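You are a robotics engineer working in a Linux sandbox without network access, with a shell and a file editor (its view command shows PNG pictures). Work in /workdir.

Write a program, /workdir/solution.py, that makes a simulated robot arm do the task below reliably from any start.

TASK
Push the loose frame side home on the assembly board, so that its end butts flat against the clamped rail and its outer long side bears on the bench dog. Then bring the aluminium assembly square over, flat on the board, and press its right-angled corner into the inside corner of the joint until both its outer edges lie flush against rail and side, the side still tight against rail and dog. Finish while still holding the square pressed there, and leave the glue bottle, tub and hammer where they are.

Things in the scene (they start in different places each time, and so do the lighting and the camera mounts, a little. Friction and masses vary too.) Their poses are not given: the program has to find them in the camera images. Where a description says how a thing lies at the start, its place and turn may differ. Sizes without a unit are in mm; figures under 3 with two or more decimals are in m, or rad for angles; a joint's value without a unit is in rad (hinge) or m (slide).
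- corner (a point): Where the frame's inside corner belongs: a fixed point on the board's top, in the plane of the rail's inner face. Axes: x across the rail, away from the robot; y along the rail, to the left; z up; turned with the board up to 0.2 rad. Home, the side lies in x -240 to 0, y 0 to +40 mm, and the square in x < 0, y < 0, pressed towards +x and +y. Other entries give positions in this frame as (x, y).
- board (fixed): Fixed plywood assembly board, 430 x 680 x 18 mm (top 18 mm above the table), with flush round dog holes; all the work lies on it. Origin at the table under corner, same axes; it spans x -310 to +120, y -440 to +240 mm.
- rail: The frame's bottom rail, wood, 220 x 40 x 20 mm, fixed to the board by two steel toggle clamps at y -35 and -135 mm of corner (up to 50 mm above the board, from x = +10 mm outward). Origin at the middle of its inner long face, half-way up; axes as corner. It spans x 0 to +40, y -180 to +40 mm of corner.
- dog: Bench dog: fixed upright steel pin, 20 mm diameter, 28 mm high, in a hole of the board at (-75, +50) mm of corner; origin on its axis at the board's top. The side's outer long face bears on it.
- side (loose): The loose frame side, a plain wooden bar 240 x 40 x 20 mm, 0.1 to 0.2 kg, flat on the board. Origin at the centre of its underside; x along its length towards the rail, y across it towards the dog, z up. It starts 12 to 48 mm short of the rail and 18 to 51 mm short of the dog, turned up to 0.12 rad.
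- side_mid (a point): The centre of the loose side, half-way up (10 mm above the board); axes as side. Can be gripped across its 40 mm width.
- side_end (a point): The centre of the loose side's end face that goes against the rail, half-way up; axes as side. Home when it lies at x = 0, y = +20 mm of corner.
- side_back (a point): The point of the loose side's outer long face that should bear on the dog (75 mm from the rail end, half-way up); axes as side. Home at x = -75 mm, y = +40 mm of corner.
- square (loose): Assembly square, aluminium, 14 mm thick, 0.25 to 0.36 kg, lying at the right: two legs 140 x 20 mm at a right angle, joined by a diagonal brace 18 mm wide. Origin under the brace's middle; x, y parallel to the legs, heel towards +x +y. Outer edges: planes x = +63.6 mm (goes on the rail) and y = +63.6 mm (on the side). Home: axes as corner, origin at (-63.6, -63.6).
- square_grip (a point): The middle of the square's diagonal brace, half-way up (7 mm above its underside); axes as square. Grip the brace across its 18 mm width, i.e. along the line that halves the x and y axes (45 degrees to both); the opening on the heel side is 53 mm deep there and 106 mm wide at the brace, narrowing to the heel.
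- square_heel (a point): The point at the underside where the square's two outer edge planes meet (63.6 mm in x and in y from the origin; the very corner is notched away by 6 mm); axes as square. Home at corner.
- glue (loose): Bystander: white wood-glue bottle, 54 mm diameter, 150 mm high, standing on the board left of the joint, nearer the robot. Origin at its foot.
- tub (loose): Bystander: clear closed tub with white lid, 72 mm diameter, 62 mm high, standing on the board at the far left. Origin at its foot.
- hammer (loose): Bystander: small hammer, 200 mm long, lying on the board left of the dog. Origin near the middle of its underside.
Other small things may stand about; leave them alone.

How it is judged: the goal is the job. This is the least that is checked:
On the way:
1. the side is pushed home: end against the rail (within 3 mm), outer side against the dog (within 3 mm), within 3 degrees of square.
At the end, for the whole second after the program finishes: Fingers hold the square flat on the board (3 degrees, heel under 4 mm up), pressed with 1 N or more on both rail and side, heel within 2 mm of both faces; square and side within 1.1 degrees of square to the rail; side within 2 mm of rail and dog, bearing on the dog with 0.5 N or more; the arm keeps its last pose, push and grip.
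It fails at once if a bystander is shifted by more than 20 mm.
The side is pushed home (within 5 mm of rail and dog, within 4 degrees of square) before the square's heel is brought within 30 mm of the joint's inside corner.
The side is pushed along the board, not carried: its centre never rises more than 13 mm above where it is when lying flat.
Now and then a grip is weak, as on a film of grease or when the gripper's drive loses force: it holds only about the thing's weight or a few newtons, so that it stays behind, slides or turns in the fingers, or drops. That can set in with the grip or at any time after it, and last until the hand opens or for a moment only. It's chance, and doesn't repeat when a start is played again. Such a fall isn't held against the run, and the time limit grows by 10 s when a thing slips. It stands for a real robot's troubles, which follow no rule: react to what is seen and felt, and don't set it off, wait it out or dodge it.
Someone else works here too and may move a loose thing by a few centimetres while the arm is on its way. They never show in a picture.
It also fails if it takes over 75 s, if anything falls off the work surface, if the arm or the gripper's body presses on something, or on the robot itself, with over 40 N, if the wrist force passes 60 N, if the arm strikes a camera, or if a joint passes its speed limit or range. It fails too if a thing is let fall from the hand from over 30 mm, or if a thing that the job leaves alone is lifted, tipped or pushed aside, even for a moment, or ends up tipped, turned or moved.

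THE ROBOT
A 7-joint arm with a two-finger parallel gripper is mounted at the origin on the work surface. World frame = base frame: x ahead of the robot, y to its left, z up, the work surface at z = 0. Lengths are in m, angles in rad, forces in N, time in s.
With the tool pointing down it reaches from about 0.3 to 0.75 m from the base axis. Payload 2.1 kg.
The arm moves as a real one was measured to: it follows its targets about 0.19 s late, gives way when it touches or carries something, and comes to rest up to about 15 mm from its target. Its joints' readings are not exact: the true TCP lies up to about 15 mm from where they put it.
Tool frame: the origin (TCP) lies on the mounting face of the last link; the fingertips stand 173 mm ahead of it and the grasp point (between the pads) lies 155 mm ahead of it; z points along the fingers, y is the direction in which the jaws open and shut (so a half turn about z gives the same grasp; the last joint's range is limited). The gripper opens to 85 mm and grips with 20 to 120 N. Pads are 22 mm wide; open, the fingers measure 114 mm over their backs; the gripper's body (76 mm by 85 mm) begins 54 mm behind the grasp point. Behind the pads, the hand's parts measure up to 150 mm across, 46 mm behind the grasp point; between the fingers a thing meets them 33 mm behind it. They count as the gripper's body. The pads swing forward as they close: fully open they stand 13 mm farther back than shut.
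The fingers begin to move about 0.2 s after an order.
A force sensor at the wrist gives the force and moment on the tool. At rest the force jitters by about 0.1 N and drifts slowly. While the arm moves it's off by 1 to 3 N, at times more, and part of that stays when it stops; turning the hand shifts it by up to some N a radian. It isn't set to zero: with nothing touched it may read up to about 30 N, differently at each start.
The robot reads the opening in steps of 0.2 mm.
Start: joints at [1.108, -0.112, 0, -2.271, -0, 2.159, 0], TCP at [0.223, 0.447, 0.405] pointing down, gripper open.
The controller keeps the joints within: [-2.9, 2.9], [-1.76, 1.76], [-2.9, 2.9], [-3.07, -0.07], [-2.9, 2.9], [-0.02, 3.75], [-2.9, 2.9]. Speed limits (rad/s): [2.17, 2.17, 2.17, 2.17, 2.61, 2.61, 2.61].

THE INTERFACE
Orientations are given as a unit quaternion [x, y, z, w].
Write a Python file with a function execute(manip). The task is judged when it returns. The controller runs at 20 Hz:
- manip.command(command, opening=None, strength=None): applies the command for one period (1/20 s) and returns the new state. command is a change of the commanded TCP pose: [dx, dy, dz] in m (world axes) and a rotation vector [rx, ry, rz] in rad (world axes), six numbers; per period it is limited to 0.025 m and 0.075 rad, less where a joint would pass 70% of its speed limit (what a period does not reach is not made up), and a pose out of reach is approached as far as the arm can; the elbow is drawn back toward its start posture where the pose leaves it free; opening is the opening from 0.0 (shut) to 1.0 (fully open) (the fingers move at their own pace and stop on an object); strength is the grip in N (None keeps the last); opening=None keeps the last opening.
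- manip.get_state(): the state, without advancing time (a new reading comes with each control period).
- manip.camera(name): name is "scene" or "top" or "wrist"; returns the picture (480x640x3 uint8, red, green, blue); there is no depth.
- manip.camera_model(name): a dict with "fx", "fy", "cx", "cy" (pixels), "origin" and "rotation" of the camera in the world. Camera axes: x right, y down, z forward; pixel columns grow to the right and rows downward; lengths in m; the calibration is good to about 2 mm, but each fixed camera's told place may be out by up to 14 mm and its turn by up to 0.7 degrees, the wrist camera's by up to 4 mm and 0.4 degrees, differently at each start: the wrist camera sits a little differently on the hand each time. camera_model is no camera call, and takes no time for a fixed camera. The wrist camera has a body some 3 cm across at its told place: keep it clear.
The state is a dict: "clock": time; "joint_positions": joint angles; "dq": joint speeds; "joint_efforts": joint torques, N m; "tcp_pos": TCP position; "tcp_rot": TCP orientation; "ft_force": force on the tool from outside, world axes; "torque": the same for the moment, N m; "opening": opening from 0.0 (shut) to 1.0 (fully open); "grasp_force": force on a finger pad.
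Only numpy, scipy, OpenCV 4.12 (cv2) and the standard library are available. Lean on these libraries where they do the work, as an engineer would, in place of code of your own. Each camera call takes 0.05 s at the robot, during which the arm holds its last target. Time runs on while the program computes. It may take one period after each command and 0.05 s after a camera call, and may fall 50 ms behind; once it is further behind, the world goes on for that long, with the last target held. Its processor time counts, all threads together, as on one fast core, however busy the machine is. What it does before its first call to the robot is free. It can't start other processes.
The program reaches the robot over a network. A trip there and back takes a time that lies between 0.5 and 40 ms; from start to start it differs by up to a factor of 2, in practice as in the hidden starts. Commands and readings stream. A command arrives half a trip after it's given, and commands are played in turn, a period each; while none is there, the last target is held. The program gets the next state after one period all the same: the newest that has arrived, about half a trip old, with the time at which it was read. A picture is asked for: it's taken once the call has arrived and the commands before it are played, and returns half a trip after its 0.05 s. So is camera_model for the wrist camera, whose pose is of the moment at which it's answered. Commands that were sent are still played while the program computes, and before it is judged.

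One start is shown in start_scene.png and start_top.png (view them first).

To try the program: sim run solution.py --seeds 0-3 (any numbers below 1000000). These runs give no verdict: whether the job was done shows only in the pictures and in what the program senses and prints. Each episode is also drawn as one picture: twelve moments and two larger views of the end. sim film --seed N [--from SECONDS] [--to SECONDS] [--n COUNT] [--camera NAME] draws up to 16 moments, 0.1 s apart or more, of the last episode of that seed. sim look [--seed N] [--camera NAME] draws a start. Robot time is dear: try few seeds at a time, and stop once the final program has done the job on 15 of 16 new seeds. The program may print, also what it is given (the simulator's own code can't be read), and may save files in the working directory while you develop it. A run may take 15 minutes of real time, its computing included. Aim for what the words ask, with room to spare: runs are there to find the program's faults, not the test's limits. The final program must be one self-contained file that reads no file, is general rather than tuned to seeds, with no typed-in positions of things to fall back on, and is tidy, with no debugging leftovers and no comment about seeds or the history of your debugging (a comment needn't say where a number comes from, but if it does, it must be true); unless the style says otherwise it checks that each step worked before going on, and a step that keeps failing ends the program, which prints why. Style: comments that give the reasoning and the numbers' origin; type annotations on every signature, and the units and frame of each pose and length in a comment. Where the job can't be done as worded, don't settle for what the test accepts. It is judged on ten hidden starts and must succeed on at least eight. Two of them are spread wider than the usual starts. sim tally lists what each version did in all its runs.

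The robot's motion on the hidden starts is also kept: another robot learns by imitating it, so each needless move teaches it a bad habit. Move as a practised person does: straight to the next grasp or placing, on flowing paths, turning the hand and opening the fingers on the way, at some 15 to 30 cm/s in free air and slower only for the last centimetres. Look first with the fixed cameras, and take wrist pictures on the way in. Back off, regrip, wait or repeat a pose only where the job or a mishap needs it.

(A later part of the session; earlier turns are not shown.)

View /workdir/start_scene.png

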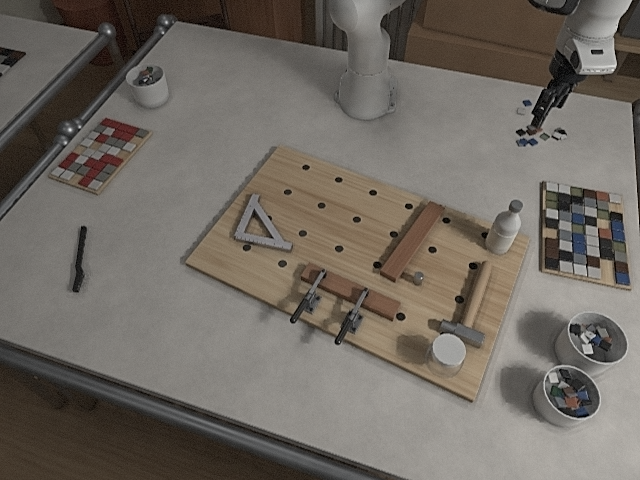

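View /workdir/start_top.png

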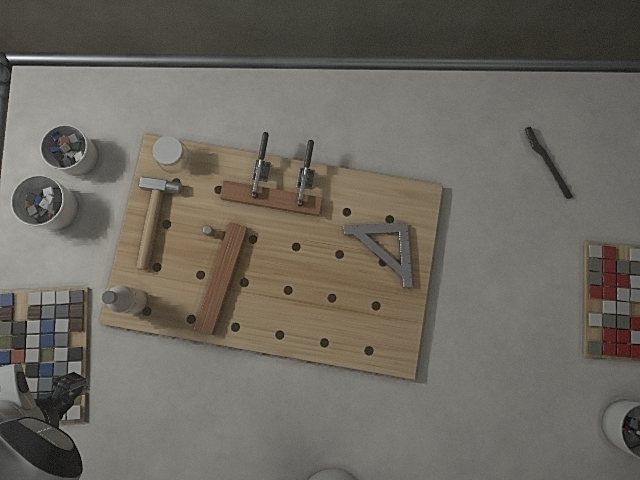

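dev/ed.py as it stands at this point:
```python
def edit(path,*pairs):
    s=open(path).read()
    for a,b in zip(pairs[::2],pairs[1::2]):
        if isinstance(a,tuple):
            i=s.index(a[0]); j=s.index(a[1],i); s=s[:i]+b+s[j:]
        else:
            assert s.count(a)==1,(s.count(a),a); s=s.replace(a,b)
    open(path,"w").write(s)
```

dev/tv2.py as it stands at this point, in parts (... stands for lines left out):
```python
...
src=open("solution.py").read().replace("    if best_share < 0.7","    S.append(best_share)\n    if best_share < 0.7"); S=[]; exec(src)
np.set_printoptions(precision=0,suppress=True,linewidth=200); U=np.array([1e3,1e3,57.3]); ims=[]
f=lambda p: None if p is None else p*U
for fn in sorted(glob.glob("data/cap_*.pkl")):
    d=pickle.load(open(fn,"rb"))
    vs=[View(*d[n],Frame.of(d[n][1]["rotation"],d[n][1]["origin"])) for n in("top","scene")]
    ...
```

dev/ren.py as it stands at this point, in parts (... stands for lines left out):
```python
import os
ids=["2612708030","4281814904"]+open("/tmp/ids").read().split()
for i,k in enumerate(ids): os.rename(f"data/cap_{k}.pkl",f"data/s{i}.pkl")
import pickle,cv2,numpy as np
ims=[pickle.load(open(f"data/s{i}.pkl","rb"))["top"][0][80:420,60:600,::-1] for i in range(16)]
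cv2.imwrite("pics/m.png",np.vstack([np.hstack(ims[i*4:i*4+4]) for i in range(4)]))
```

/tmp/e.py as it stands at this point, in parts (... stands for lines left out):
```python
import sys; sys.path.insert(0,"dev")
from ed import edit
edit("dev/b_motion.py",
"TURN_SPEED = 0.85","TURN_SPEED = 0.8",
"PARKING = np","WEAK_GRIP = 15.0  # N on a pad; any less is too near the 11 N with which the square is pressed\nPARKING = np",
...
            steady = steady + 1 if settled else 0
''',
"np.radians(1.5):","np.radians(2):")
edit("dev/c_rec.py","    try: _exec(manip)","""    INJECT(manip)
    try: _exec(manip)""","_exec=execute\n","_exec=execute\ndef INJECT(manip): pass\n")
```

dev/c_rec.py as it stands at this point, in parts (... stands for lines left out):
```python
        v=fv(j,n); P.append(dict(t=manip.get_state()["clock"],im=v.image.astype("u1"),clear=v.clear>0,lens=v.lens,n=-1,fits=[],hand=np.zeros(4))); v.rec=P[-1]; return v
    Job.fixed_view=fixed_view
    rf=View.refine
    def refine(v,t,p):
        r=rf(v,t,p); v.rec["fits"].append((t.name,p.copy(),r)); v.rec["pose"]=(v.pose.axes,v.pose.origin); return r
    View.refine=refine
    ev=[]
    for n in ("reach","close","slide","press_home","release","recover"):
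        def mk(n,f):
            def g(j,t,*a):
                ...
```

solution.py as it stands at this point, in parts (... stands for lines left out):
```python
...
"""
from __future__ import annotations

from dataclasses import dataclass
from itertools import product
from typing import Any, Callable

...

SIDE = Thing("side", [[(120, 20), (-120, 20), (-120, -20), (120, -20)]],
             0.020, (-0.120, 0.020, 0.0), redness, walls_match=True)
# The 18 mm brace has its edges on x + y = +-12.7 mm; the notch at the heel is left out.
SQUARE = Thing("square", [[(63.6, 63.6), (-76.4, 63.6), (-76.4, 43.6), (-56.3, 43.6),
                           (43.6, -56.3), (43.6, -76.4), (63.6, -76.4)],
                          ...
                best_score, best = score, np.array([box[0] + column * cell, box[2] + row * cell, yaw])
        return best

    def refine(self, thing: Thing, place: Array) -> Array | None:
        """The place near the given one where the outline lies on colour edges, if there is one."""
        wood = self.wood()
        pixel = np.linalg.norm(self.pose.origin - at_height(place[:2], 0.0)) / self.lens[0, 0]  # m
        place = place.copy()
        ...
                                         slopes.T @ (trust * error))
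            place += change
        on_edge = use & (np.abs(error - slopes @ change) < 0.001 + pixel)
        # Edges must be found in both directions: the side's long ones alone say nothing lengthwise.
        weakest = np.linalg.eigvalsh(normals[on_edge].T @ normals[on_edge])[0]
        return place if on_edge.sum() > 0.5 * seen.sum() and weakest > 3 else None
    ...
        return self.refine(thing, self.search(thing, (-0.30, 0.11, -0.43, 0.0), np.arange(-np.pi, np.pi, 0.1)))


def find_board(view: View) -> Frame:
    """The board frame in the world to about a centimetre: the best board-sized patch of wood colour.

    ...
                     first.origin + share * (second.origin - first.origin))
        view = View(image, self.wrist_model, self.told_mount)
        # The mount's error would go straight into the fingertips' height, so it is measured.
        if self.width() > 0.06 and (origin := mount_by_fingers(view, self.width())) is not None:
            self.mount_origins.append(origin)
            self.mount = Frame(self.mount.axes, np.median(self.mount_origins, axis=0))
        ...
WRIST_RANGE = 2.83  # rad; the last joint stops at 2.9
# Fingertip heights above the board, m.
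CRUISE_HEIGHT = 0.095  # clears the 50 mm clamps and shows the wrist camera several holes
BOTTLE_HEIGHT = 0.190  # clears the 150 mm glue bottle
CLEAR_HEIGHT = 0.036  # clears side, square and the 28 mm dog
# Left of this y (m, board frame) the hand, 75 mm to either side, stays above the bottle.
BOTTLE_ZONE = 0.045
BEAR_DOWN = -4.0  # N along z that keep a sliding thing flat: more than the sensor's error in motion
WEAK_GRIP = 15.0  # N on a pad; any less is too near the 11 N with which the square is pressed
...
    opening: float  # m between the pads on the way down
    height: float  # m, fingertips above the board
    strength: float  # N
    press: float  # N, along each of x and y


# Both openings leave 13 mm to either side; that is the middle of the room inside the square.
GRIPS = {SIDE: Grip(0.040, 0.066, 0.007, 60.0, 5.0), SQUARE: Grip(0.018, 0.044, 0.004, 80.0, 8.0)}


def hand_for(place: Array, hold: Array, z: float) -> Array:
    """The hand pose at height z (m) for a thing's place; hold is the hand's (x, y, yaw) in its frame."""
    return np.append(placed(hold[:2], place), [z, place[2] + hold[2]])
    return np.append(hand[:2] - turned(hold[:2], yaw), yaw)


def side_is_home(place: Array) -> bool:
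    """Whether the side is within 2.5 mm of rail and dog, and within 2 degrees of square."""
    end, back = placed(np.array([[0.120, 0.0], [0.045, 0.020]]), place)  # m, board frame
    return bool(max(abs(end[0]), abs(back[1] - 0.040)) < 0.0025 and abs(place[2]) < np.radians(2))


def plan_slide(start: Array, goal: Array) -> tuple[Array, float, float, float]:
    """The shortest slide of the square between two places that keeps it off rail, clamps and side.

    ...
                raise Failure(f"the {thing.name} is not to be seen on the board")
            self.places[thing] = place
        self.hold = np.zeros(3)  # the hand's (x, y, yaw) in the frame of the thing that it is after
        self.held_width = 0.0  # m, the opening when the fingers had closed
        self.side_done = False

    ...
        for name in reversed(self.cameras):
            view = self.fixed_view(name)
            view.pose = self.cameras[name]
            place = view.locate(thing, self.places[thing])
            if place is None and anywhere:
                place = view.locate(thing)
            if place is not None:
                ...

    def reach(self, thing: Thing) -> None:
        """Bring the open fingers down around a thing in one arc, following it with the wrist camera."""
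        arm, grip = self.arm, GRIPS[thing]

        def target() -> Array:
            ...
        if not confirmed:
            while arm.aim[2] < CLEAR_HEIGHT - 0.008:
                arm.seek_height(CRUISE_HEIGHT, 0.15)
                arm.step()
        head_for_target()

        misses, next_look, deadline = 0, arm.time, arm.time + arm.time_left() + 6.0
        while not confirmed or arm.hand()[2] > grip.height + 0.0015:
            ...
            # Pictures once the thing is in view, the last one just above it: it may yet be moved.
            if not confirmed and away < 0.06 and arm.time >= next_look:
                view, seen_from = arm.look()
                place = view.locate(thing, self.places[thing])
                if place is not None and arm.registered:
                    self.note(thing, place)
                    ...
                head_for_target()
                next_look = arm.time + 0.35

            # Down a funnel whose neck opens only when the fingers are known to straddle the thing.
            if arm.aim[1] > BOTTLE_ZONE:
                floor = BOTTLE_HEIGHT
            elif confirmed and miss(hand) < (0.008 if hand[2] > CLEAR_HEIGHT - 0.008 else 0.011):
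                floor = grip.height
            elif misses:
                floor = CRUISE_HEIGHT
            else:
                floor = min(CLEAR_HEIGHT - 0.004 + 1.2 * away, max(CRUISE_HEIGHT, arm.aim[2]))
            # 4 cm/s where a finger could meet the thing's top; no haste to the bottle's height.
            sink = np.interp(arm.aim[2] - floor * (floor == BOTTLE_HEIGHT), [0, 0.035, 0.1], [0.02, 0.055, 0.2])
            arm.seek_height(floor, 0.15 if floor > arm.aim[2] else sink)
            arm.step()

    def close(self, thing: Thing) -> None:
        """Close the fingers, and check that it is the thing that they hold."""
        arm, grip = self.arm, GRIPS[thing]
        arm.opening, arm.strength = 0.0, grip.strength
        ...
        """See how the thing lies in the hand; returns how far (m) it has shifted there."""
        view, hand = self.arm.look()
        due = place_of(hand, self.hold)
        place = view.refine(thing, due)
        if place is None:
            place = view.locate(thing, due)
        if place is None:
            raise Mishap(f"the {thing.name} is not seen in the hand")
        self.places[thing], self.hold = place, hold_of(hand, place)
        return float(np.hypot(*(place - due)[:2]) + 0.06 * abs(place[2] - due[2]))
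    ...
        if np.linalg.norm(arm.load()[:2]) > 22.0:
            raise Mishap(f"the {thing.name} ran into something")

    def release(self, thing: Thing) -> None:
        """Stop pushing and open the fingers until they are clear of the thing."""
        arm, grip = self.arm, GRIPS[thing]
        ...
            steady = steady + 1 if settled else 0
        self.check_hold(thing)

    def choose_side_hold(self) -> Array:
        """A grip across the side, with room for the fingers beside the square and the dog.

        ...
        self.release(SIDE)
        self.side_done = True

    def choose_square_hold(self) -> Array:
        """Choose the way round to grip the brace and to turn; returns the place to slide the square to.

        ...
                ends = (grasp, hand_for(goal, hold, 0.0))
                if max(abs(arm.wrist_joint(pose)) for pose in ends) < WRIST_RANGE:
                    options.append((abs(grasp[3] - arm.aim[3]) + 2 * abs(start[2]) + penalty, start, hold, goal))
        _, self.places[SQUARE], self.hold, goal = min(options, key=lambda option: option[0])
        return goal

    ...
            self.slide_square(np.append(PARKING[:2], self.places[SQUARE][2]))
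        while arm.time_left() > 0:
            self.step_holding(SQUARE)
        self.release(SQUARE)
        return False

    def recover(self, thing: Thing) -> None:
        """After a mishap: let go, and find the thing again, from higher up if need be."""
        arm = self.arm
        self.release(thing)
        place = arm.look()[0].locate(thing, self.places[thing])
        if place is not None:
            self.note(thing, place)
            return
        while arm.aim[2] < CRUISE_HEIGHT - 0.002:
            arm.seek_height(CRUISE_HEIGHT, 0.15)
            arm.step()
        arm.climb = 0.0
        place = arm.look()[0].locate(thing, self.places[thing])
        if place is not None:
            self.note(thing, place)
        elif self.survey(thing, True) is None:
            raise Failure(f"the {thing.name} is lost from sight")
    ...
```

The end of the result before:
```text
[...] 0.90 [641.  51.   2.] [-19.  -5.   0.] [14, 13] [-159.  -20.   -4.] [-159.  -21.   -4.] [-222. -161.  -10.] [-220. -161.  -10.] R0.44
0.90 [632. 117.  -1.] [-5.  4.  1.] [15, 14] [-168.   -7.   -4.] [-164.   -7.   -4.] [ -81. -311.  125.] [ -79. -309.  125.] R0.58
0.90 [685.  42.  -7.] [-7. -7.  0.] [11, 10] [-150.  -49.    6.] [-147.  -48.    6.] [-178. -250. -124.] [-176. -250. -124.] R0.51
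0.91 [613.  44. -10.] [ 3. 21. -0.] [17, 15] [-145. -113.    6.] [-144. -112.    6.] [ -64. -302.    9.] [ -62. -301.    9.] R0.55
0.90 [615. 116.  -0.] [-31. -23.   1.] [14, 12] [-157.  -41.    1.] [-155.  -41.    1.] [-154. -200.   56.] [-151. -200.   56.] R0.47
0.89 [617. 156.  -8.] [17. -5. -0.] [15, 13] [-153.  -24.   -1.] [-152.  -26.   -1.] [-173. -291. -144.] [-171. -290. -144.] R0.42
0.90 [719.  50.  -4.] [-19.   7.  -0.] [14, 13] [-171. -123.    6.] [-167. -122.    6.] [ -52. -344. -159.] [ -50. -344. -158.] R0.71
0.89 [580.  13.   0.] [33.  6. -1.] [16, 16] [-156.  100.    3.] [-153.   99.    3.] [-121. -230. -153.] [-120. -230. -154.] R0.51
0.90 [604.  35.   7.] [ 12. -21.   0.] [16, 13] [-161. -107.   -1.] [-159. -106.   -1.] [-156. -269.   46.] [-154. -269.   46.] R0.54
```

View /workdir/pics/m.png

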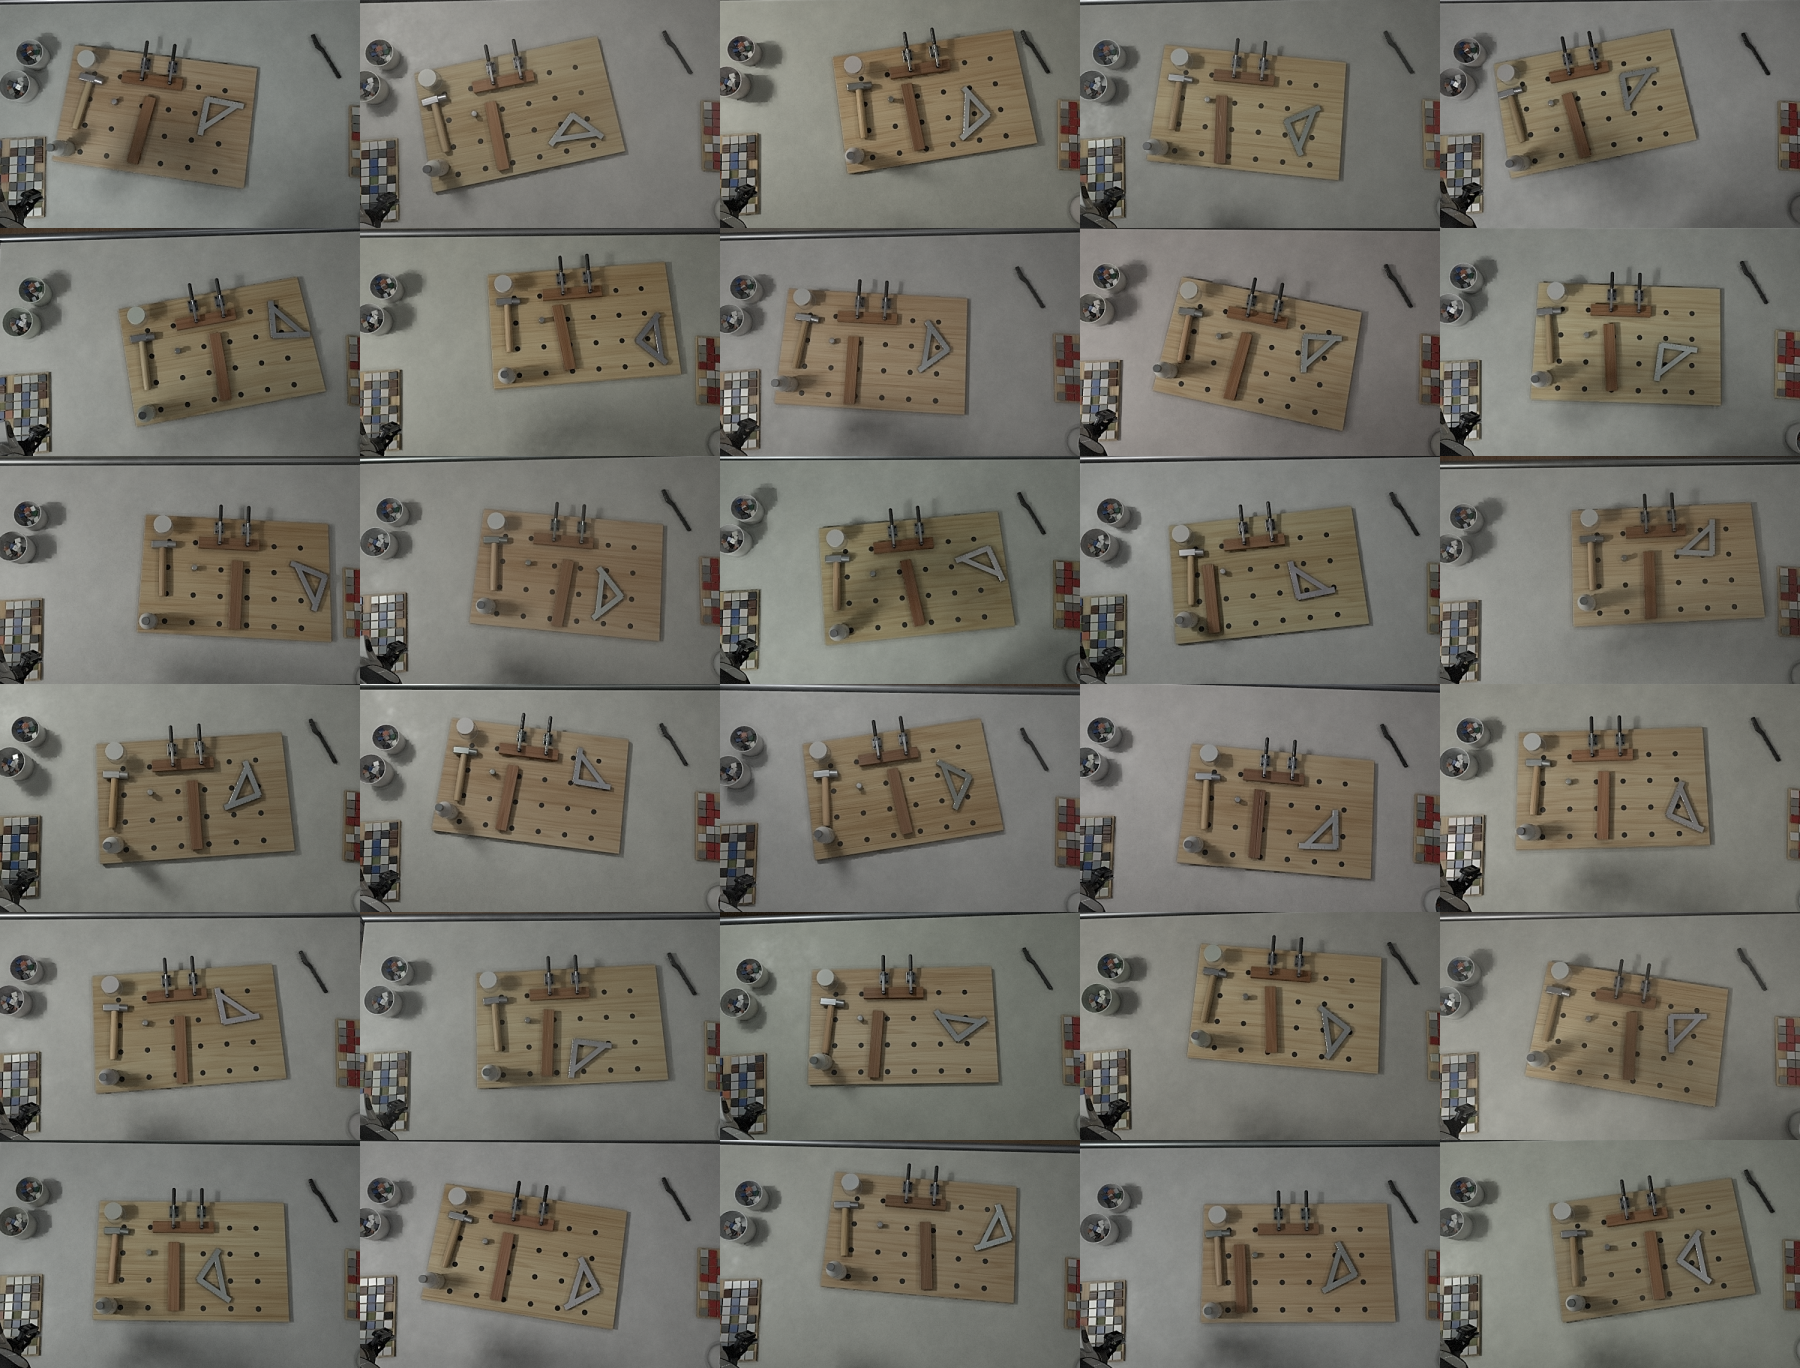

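```bash
cd /workdir; cat > dev/far.py <<'E'
import sys,pickle,glob; exec(open("solution.py").read())
ims=[]
for fn in sorted(glob.glob("data/cap_*.pkl")):
    d=pickle.load(open(fn,"rb"))
    vs=[View(*d[n],Frame.of(d[n][1]["rotation"],d[n][1]["origin"])) for n in("top","scene")]
    b=find_board(vs[0]); e=[register_fixed(v,b) for v in vs]
    p=vs[0].locate(SIDE)
    if p[1]>0.03:
        print(fn,p); row=[]
        for v in vs:
            im=v.plan((-.42,.14,-.05,.30),0.01,.0007)[0].clip(0,255).astype("u1")
            for x in range(-400,140,50): cv2.line(im,(int((x+420)/.7),0),(int((x+420)/.7),12),(255,255,0)); cv2.putText(im,str(x),(int((x+420)/.7)-15,28),0,.4,(255,255,0))
            for y in range(0,300,50): cv2.line(im,(0,int((y+50)/.7)),(12,int((y+50)/.7)),(255,255,0)); cv2.putText(im,str(y),(15,int((y+50)/.7)+4),0,.4,(255,255,0))
            row.append(im)
        ims.append(np.hstack(row))
cv2.imwrite("pics/m.png",np.vstack(ims)[...,::-1])
E
python3 dev/far.py; sim look --seed 100 --camera top; sim tally | tail -20
```

View /workdir/pics/m.png

```text
data/cap_2746571942.pkl [-0.16481868  0.09932654  0.01173828]
data/cap_892336264.pkl [-0.15631867  0.0997542   0.05292137]
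picture: /workdir/pics/look_4.png
version 1, dev/cap.py: 46 runs, on seeds 0-15,100-129; peak wrist force 0 N, highest fall 0 mm, largest shift of a thing to be left alone 0 mm
version 2, dev/dyn.py: 1 runs, on seeds 3; peak wrist force 15 N, highest fall 0 mm, largest shift of a thing to be left alone 0 mm
version 3, dev/rec.py: 1 runs, on seeds 3; peak wrist force 68 N, highest fall 4 mm, largest shift of a thing to be left alone 0 mm
version 4, dev/rec.py: 1 runs, on seeds 3; peak wrist force 6 N, highest fall 4 mm, largest shift of a thing to be left alone 0 mm
version 5, dev/rec.py: 1 runs, on seeds 3; peak wrist force 14 N, highest fall 0 mm, largest shift of a thing to be left alone 0 mm
version 6, dev/rec.py: 4 runs, on seeds 4-7; peak wrist force 17 N, highest fall 0 mm, largest shift of a thing to be left alone 0 mm
version 7, dev/rec.py: 6 runs, on seeds 8-13; peak wrist force 19 N, highest fall 0 mm, largest shift of a thing to be left alone 0 mm
version 8, dev/rec.py: 1 runs, on seeds 14; peak wrist force 16 N, highest fall 0 mm, largest shift of a thing to be left alone 0 mm
version 9, dev/rec.py: 1 runs, on seeds 15; peak wrist force 17 N, highest fall 0 mm, largest shift of a thing to be left alone 0 mm
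The program as it stands hasn't run.
```

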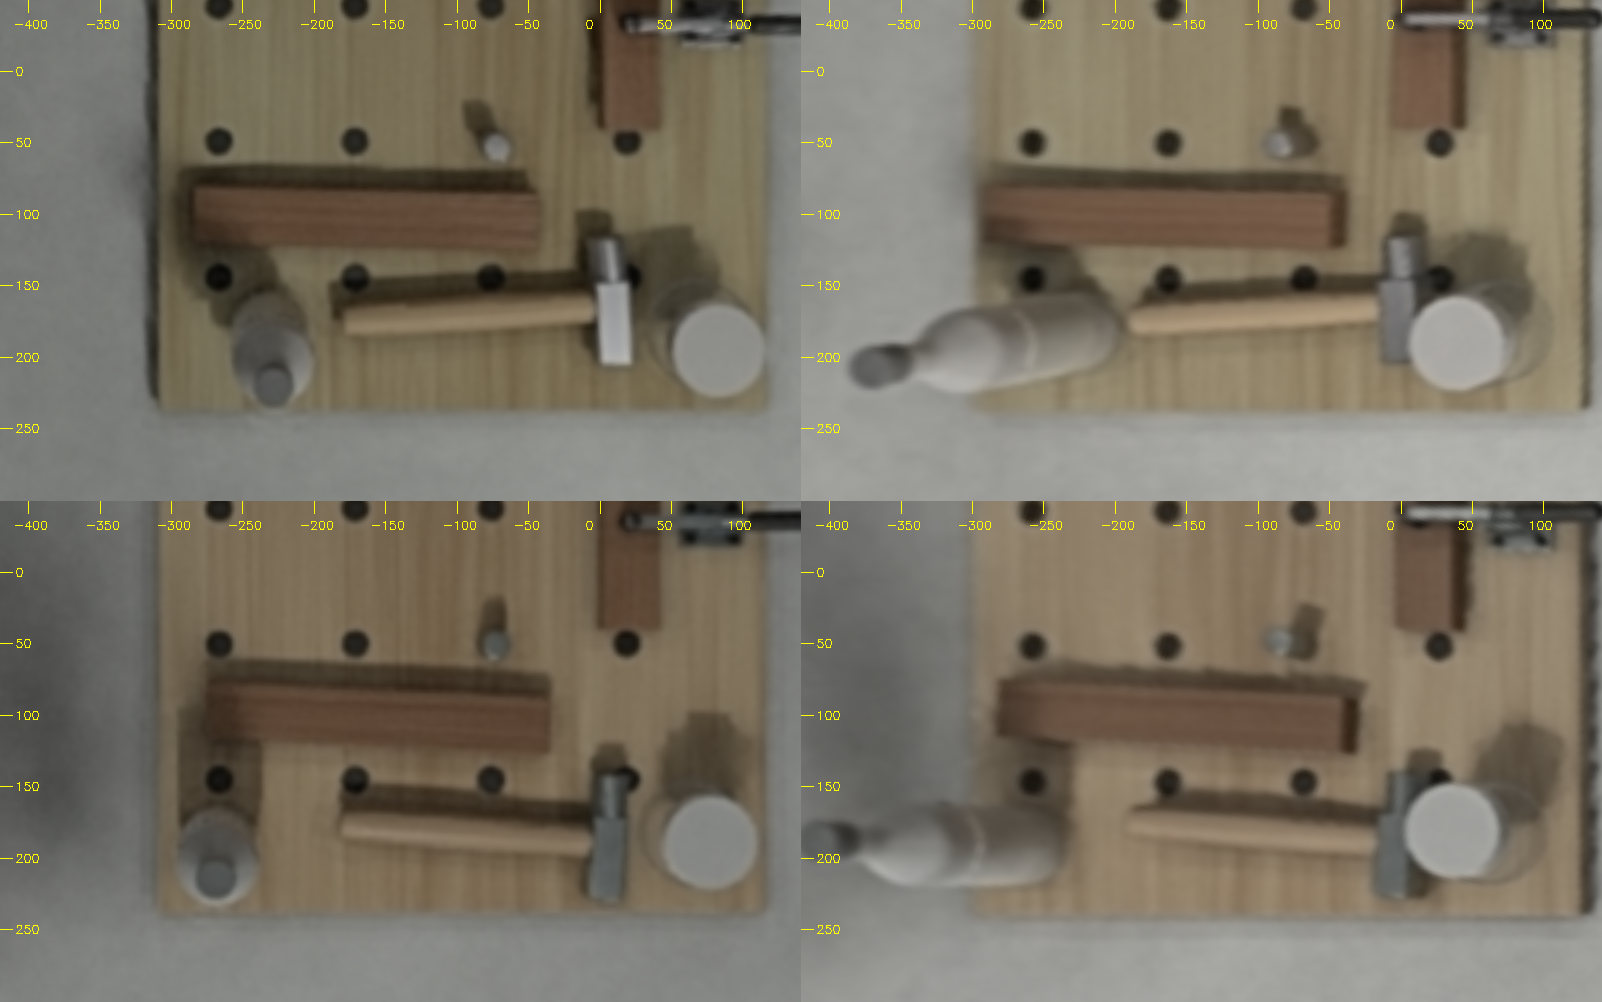

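```bash
cd /workdir; cat > dev/ov.py <<'E'
import sys,pickle,glob; exec(open("solution.py").read())
ims=[]
for fn in sorted(glob.glob("data/cap_*.pkl"))+[f"data/s{i}.pkl" for i in range(16)]:
    d=pickle.load(open(fn,"rb"))
    vs=[View(*d[n],Frame.of(d[n][1]["rotation"],d[n][1]["origin"])) for n in("top","scene")]
    b=find_board(vs[0]); e=[register_fixed(v,b) for v in vs]
    im=vs[0].plan((-.33,.05,.09,.26),0.012,.001)[0].clip(0,255).astype("u1")
    for x in (-250,-200,-150,-100): cv2.line(im,(x+330,0),(x+330,200),(0,255,255))
    cv2.line(im,(0,60),(400,60),(255,255,0))
    ims.append(im)
ims+=[ims[0]*0]*4
cv2.imwrite("pics/m.png",np.vstack([np.hstack(ims[i:i+5]) for i in range(0,50,5)])[...,::-1])
E
python3 dev/ov.py; for s in $(seq 100 129); do :; done; ls -tr data/cap_* | cat -n | grep -E "2746571942|892336264"
```

View /workdir/pics/m.png

```text
    11	data/cap_892336264.pkl
    26	data/cap_2746571942.pkl
```

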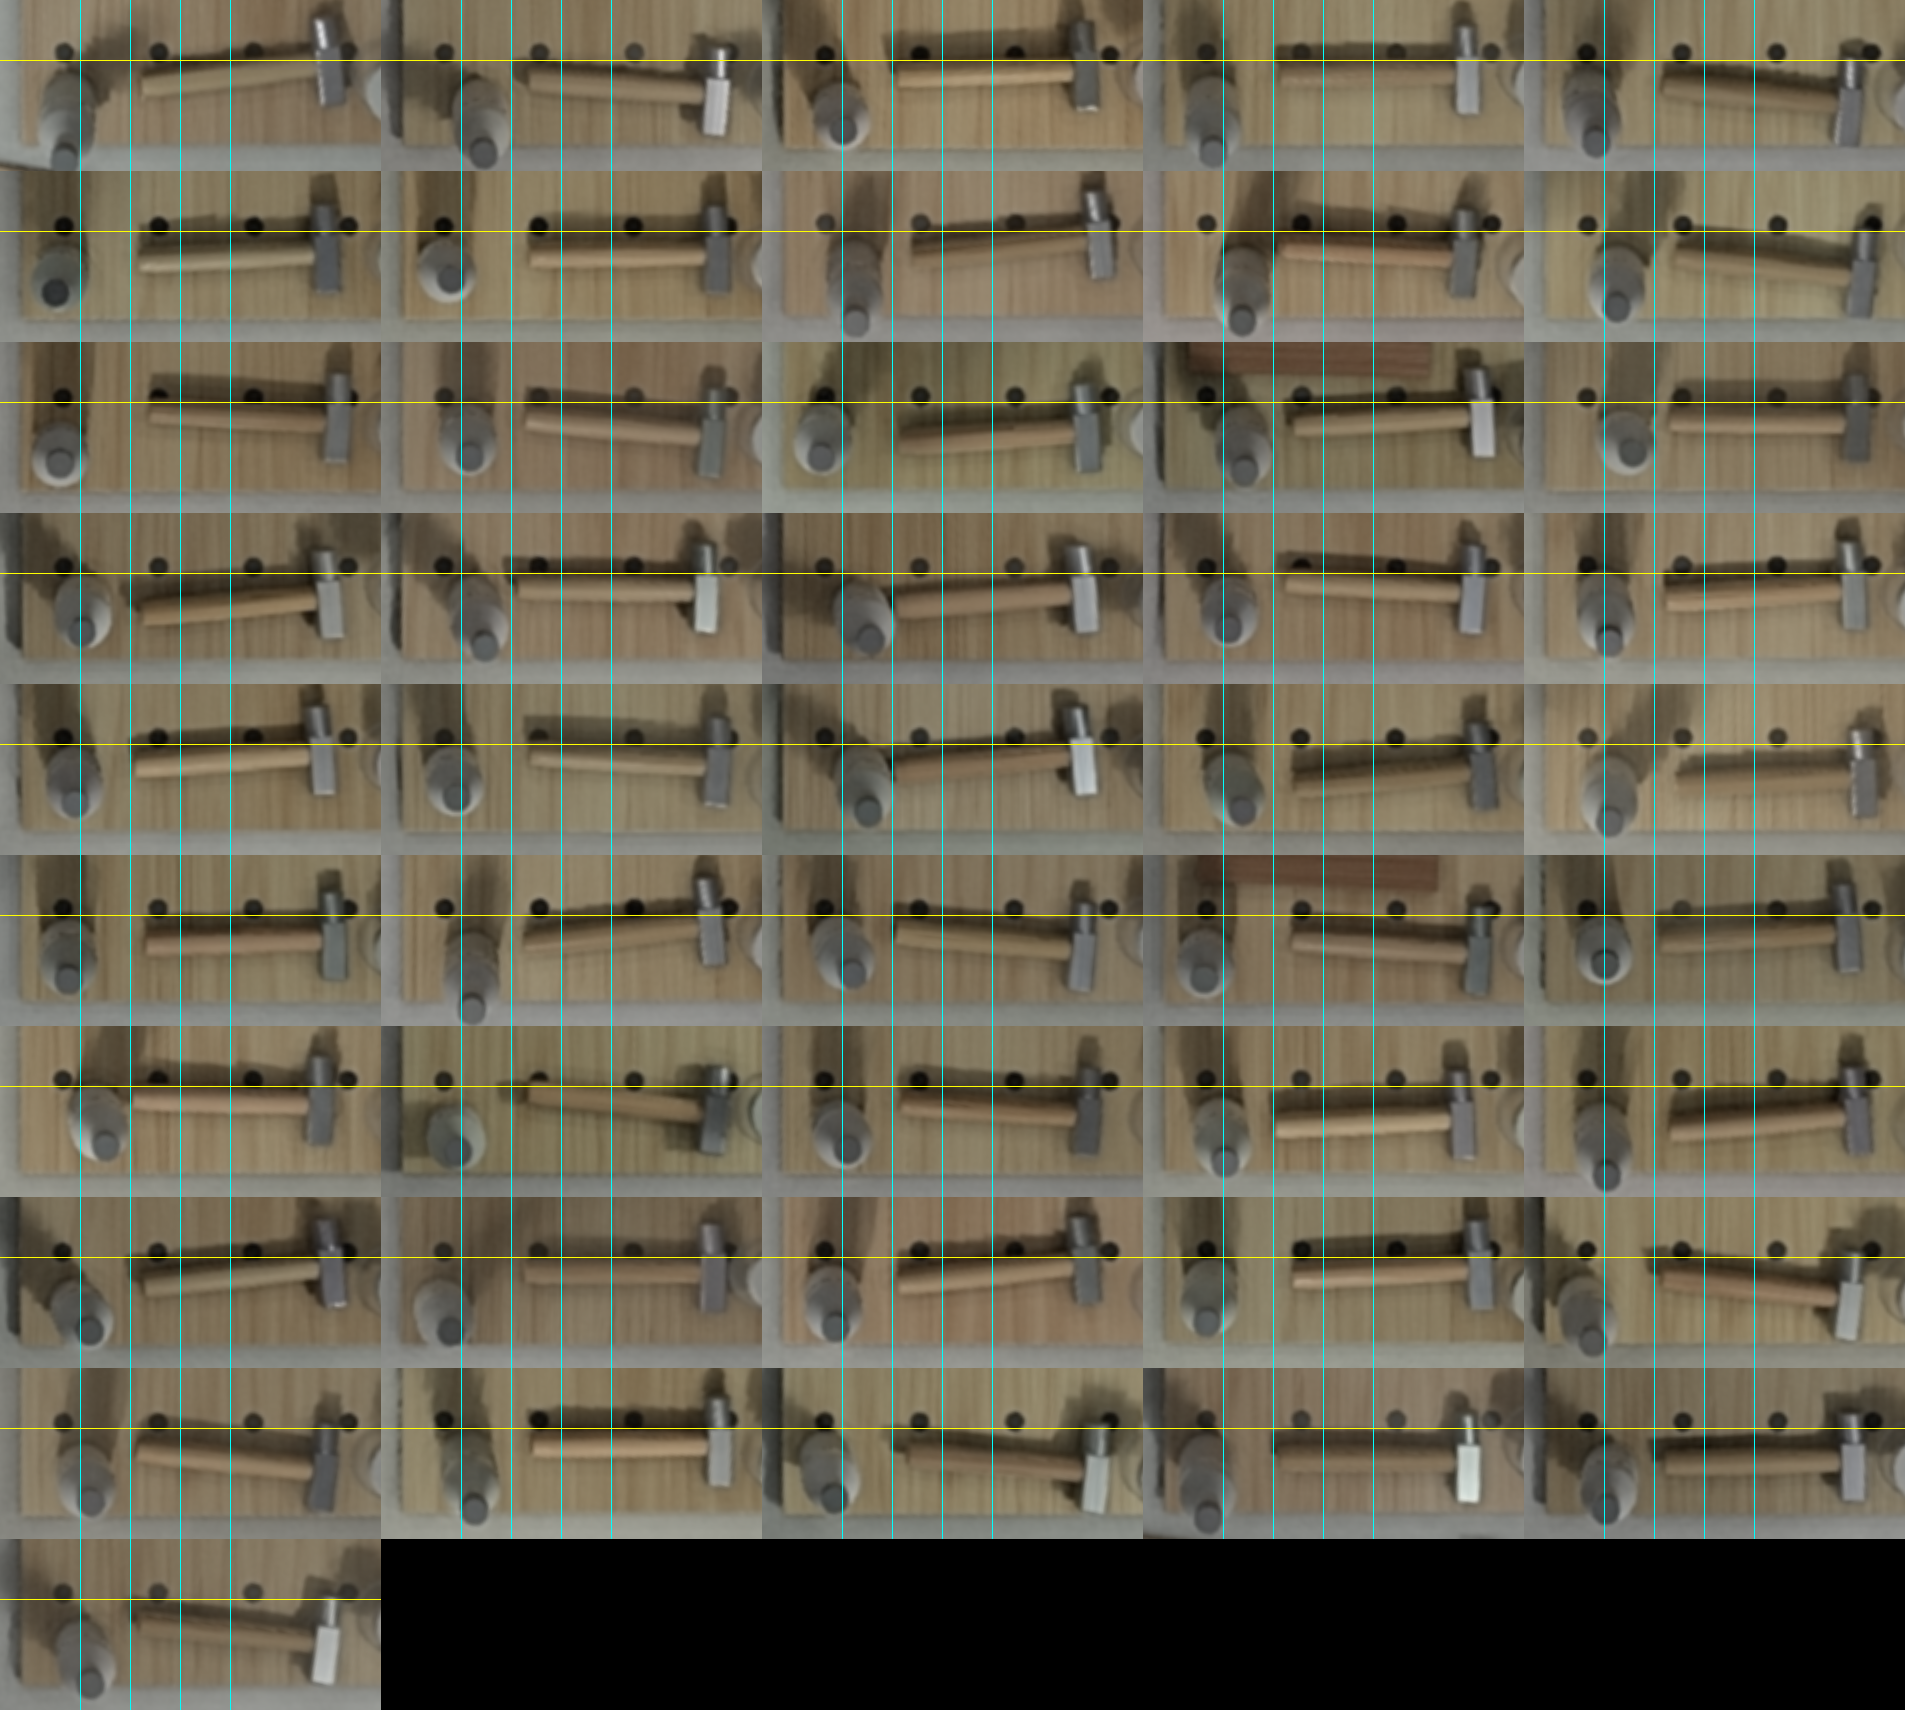

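```bash
cd /workdir; cat > /tmp/e.py <<'E'
import sys; sys.path.insert(0,"dev")
from ed import edit
edit("dev/a_vision.py",
'''    def refine(self, thing: Thing, place: Array) -> Array | None:
        """The place near the given one where the outline lies on colour edges, if there is one."""
''','''    def refine(self, thing: Thing, place: Array, assumed: Array | None = None) -> Array | None:
        """The place near the given one where the outline lies on colour edges, if there is one.

        The side's long edges alone say nothing lengthwise. That is then taken from the assumed
        place; without one there is no answer.
        """
''',
("        # Edges must be found in both","def find_board"),'''        support, directions = np.linalg.eigh(normals[on_edge].T @ normals[on_edge])  # in samples
        if on_edge.sum() < 0.5 * seen.sum() or (support[0] < 3 and assumed is None):
            return None
        if support[0] < 3:
            place[:2] += directions[:, 0] * (directions[:, 0] @ (assumed - place)[:2])
        return place

    def track(self, thing: Thing, last: Array, ends_hidden: bool = False) -> Array | None:
        """The thing's place, sought within 7 cm and 0.4 rad of its last one."""
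        box = (last[0] - 0.07, last[0] + 0.07, last[1] - 0.07, last[1] + 0.07)
        rough = self.search(thing, box, last[2] + np.linspace(-0.4, 0.4, 11))
        return self.refine(thing, rough, last if ends_hidden else None)

    def locate(self, thing: Thing) -> Array | None:
        """The thing's place, sought all over the part of the board where it can lie."""
        if thing is SIDE:  # on the robot's side of the rail, roughly across it
            return self.refine(thing, self.search(thing, (-0.28, -0.10, -0.36, 0.16), np.linspace(-0.8, 0.8, 21)))
        return self.refine(thing, self.search(thing, (-0.30, 0.11, -0.43, 0.0), np.arange(-np.pi, np.pi, 0.1)))


''')
p="dev/b_motion.py"
edit(p,
"self.width() > 0.06 and","self.width() > 0.05 and",
"BOTTLE_HEIGHT = 0.190  # clears the 150 mm glue bottle\n","OVERVIEW_HEIGHT = 0.190  # shows the wrist camera both ends of the side\n",
"# Left of this y (m, board frame) the hand, 75 mm to either side, stays above the bottle.\n",
"# The bottle was seen no nearer than y = 150 mm and x = -200 mm (board frame). Left of this y (m)\n# the hand, 75 mm to either side, keeps its height until it is right above its target.\n",
"TRIES = 4 ","TRIES = 6 ",
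("# Both openings leave","def hand_for"),'''# These openings leave 13 mm to either side; that is the middle of the room inside the square.
SIDE_GRIP = Grip(width=0.040, opening=0.066, height=0.007, strength=60.0, press=5.0)
SQUARE_GRIP = Grip(width=0.018, opening=0.044, height=0.004, strength=80.0, press=8.0)
# For a side that lies beyond the dog, where one finger comes down next to the hammer's handle.
NARROW_GRIP = replace(SIDE_GRIP, opening=0.058, ends_hidden=True)


''',
"    press: float  # N, along each of x and y\n","    press: float  # N, along each of x and y\n    ends_hidden: bool = False  # whether the wrist camera sees neither end of the thing from there\n",
("def side_is_home","def plan_slide"),'''def side_is_home(place: Array, end_slack: float) -> bool:
    """Whether the side is within end_slack (m) of the rail, 2.5 mm of the dog and 2 degrees of square."""
    end, back = placed(np.array([SIDE_END, [0.045, 0.020]]), place)  # m, board frame
    return bool(abs(end[0]) < end_slack and abs(back[1] - 0.040) < 0.0025 and abs(place[2]) < np.radians(2))


def way_round_dog(place: Array) -> list[Array]:
    """The places that the side must pass to get to the right of the dog; usually none."""
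    x, y = placed(SIDE_END, place)
    behind = DOG[0] - DOG_RADIUS - 0.022  # m; here the end's corners pass the dog with over 10 mm to spare
    ends = []  # (x, y, yaw) of the end, board frame
    if y > DOG[1]:
        # While the end draws back, the tail swings to the right and takes the hand away from the bottle.
        ends.append((min(x, behind), y, 0.45))
    if y > DOG[1] or (x < DOG[0] and y > 0.015):
        ends.append((behind, 0.005, 0.0))
    return [np.append((x, y) - turned(SIDE_END, yaw), yaw) for x, y, yaw in ends]


''',
"        self.held_width = 0.0 ","        self.grip = SIDE_GRIP\n        self.held_width = 0.0 ",
"view.locate(thing, self.places[thing])\n            if place is None and anywhere","view.track(thing, self.places[thing])\n            if place is None and anywhere",
"                place = view.locate(thing, self.places[thing])\n","                place = view.track(thing, self.places[thing], grip.ends_hidden)\n",
("            # Down a funnel","            arm.step()\n\n    def close"),'''            # Down a funnel whose neck opens only when the fingers are known to straddle the thing.
            gap = (grip.opening - grip.width) / 2
            if confirmed and miss(hand) < gap * (0.6 if hand[2] > CLEAR_HEIGHT - 0.008 else 0.85):
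                floor = grip.height
            elif misses:
                floor = CRUISE_HEIGHT
            else:
                floor = min(CLEAR_HEIGHT - 0.004 + 1.2 * away, max(CRUISE_HEIGHT, arm.aim[2]))
            if arm.aim[1] > BOTTLE_ZONE and away > 0.015:
                floor = max(floor, arm.aim[2])
            # Down to about 4 cm/s where a finger could meet the thing's top.
            sink = np.interp(arm.aim[2], [0, 0.035, 0.1], [0.02, 0.055, 0.2])
            arm.seek_height(floor, 0.15 if floor > arm.aim[2] else sink)
''',
"""        place = view.refine(thing, due)
        if place is None:
            place = view.locate(thing, due)
""","""        place = view.refine(thing, due, due if self.grip.ends_hidden else None)
""",
"is not seen in the hand","is not seen where the hand should have it",
("    def choose_side_hold","    def choose_square_hold"),'''    def choose_side_hold(self) -> None:
        """Choose a grip across the side, with room for the fingers beside the other things."""
        place = self.places[SIDE]
        if place[1] > BOTTLE_ZONE:
            # As far from the bottle as the dog allows: at home it is then 14 mm from the finger.
            self.grip, self.hold = NARROW_GRIP, np.array([0.010, 0.0, 0.0])
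            return
        others = np.vstack([placed(SQUARE.rim, self.places[SQUARE]), DOG - [0.0, DOG_RADIUS]])
        others = turned(others - place[:2], -place[2])  # m, side's frame
        half = SIDE_GRIP.opening / 2 + 0.015  # m to the fingers' backs

        def room(x: float) -> float:
            return min(box_distance(others, (x - 0.012, x + 0.012, -half, half)).min(), 0.008)

        # From 28 mm behind the middle on, the wrist camera sees the tail, and so any slip lengthwise.
        along = max((-0.028, -0.045, -0.060, -0.075, -0.090), key=room)
        self.grip, self.hold = SIDE_GRIP, np.array([along, 0.0, 0.0])

    def bring_side_home(self) -> None:
        """Grip the side, slide it against rail and dog, and let go."""
        arm = self.arm
        self.choose_side_hold()
        self.reach(SIDE)
        self.close(SIDE)
        short = SIDE.home - [0.010, 0.010, 0.0]
        if (short - self.places[SIDE])[:2].max() > 0:
            delay = 0.0
            for place in [*way_round_dog(self.places[SIDE]), short]:
                way = np.delete(hand_for(place, self.hold, 0.0) - arm.goal(), 2)
                duration = max(0.5 + np.hypot(*way[:2]) / SLIDE_SPEED, 2 * abs(way[2]) / TURN_SPEED)
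                arm.add(way, duration, delay)
                delay += 0.75 * duration  # the overlap rounds each corner by a few millimetres
            self.slide(SIDE, short)
        self.press_home(SIDE)
        # With the ends unseen the lengthwise place is reckoned from afar; the force has shown contact.
        if not side_is_home(self.places[SIDE], 0.006 if self.grip.ends_hidden else 0.0025):
            raise Mishap("the side stopped short of rail or dog")
        self.release()
        self.side_done = True

''',
"        _, self.places[SQUARE], self.hold, goal = min","        self.grip = SQUARE_GRIP\n        _, self.places[SQUARE], self.hold, goal = min",
"def release(self, thing: Thing)","def release(self)","self.release(SQUARE)","self.release()","self.release(thing)","self.release()",
("        place = arm.look()[0].locate(thing, self.places[thing])\n        if place is not None:\n            self.note(thing, place)\n            return","    def run("),'''        for height in (0.0, CRUISE_HEIGHT, OVERVIEW_HEIGHT):
            while arm.aim[2] < height - 0.002 and height > 0:
                arm.seek_height(height, 0.2)
                arm.step()
            arm.climb = 0.0
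            place = arm.look()[0].track(thing, self.places[thing])
            if place is not None:
                self.note(thing, place)
                return
        if self.survey(thing, True) is None:
            raise Failure(f"the {thing.name} is lost from sight")

''')
s=open(p).read().replace("GRIPS[thing]","self.grip").replace("(0.0, CRUISE_HEIGHT, OVERVIEW_HEIGHT)","(arm.aim[2], CRUISE_HEIGHT, OVERVIEW_HEIGHT)").replace(" and height > 0:",":"); open(p,"w").write(s)
edit("dev/a_vision.py","import dataclass\n","import dataclass, replace\n","# The 18 mm brace","SIDE_END = np.array([0.120, 0.0])  # m, side's frame: the middle of the end that meets the rail\n# The 18 mm brace")
edit("dev/c_rec.py","def refine(v,t,p):","def refine(v,t,p,*a):","rf(v,t,p)","rf(v,t,p,*a)",'"release",','')
E
python3 /tmp/e.py; cat dev/a_vision.py dev/b_motion.py > solution.py
for s in 109 110 111 124 125 126; do f=$(sim look --seed $s --camera top | grep -oP "/work\S+"); python3 - $f $s <<'E'
import sys,cv2,pickle,numpy as np
a=cv2.imread(sys.argv[1])[...,::-1].astype(float)
print(sys.argv[2],[round(np.abs(a-pickle.load(open(f"data/cap_{k}.pkl","rb"))["top"][0]).mean(),1) for k in (892336264,2746571942)])
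E
done
```

```text
109 [np.float64(20.7), np.float64(18.6)]
110 [np.float64(2.8), np.float64(18.7)]
111 [np.float64(18.9), np.float64(24.3)]
124 [np.float64(18.7), np.float64(2.9)]
125 [np.float64(18.4), np.float64(20.0)]
126 [np.float64(21.8), np.float64(22.6)]
```

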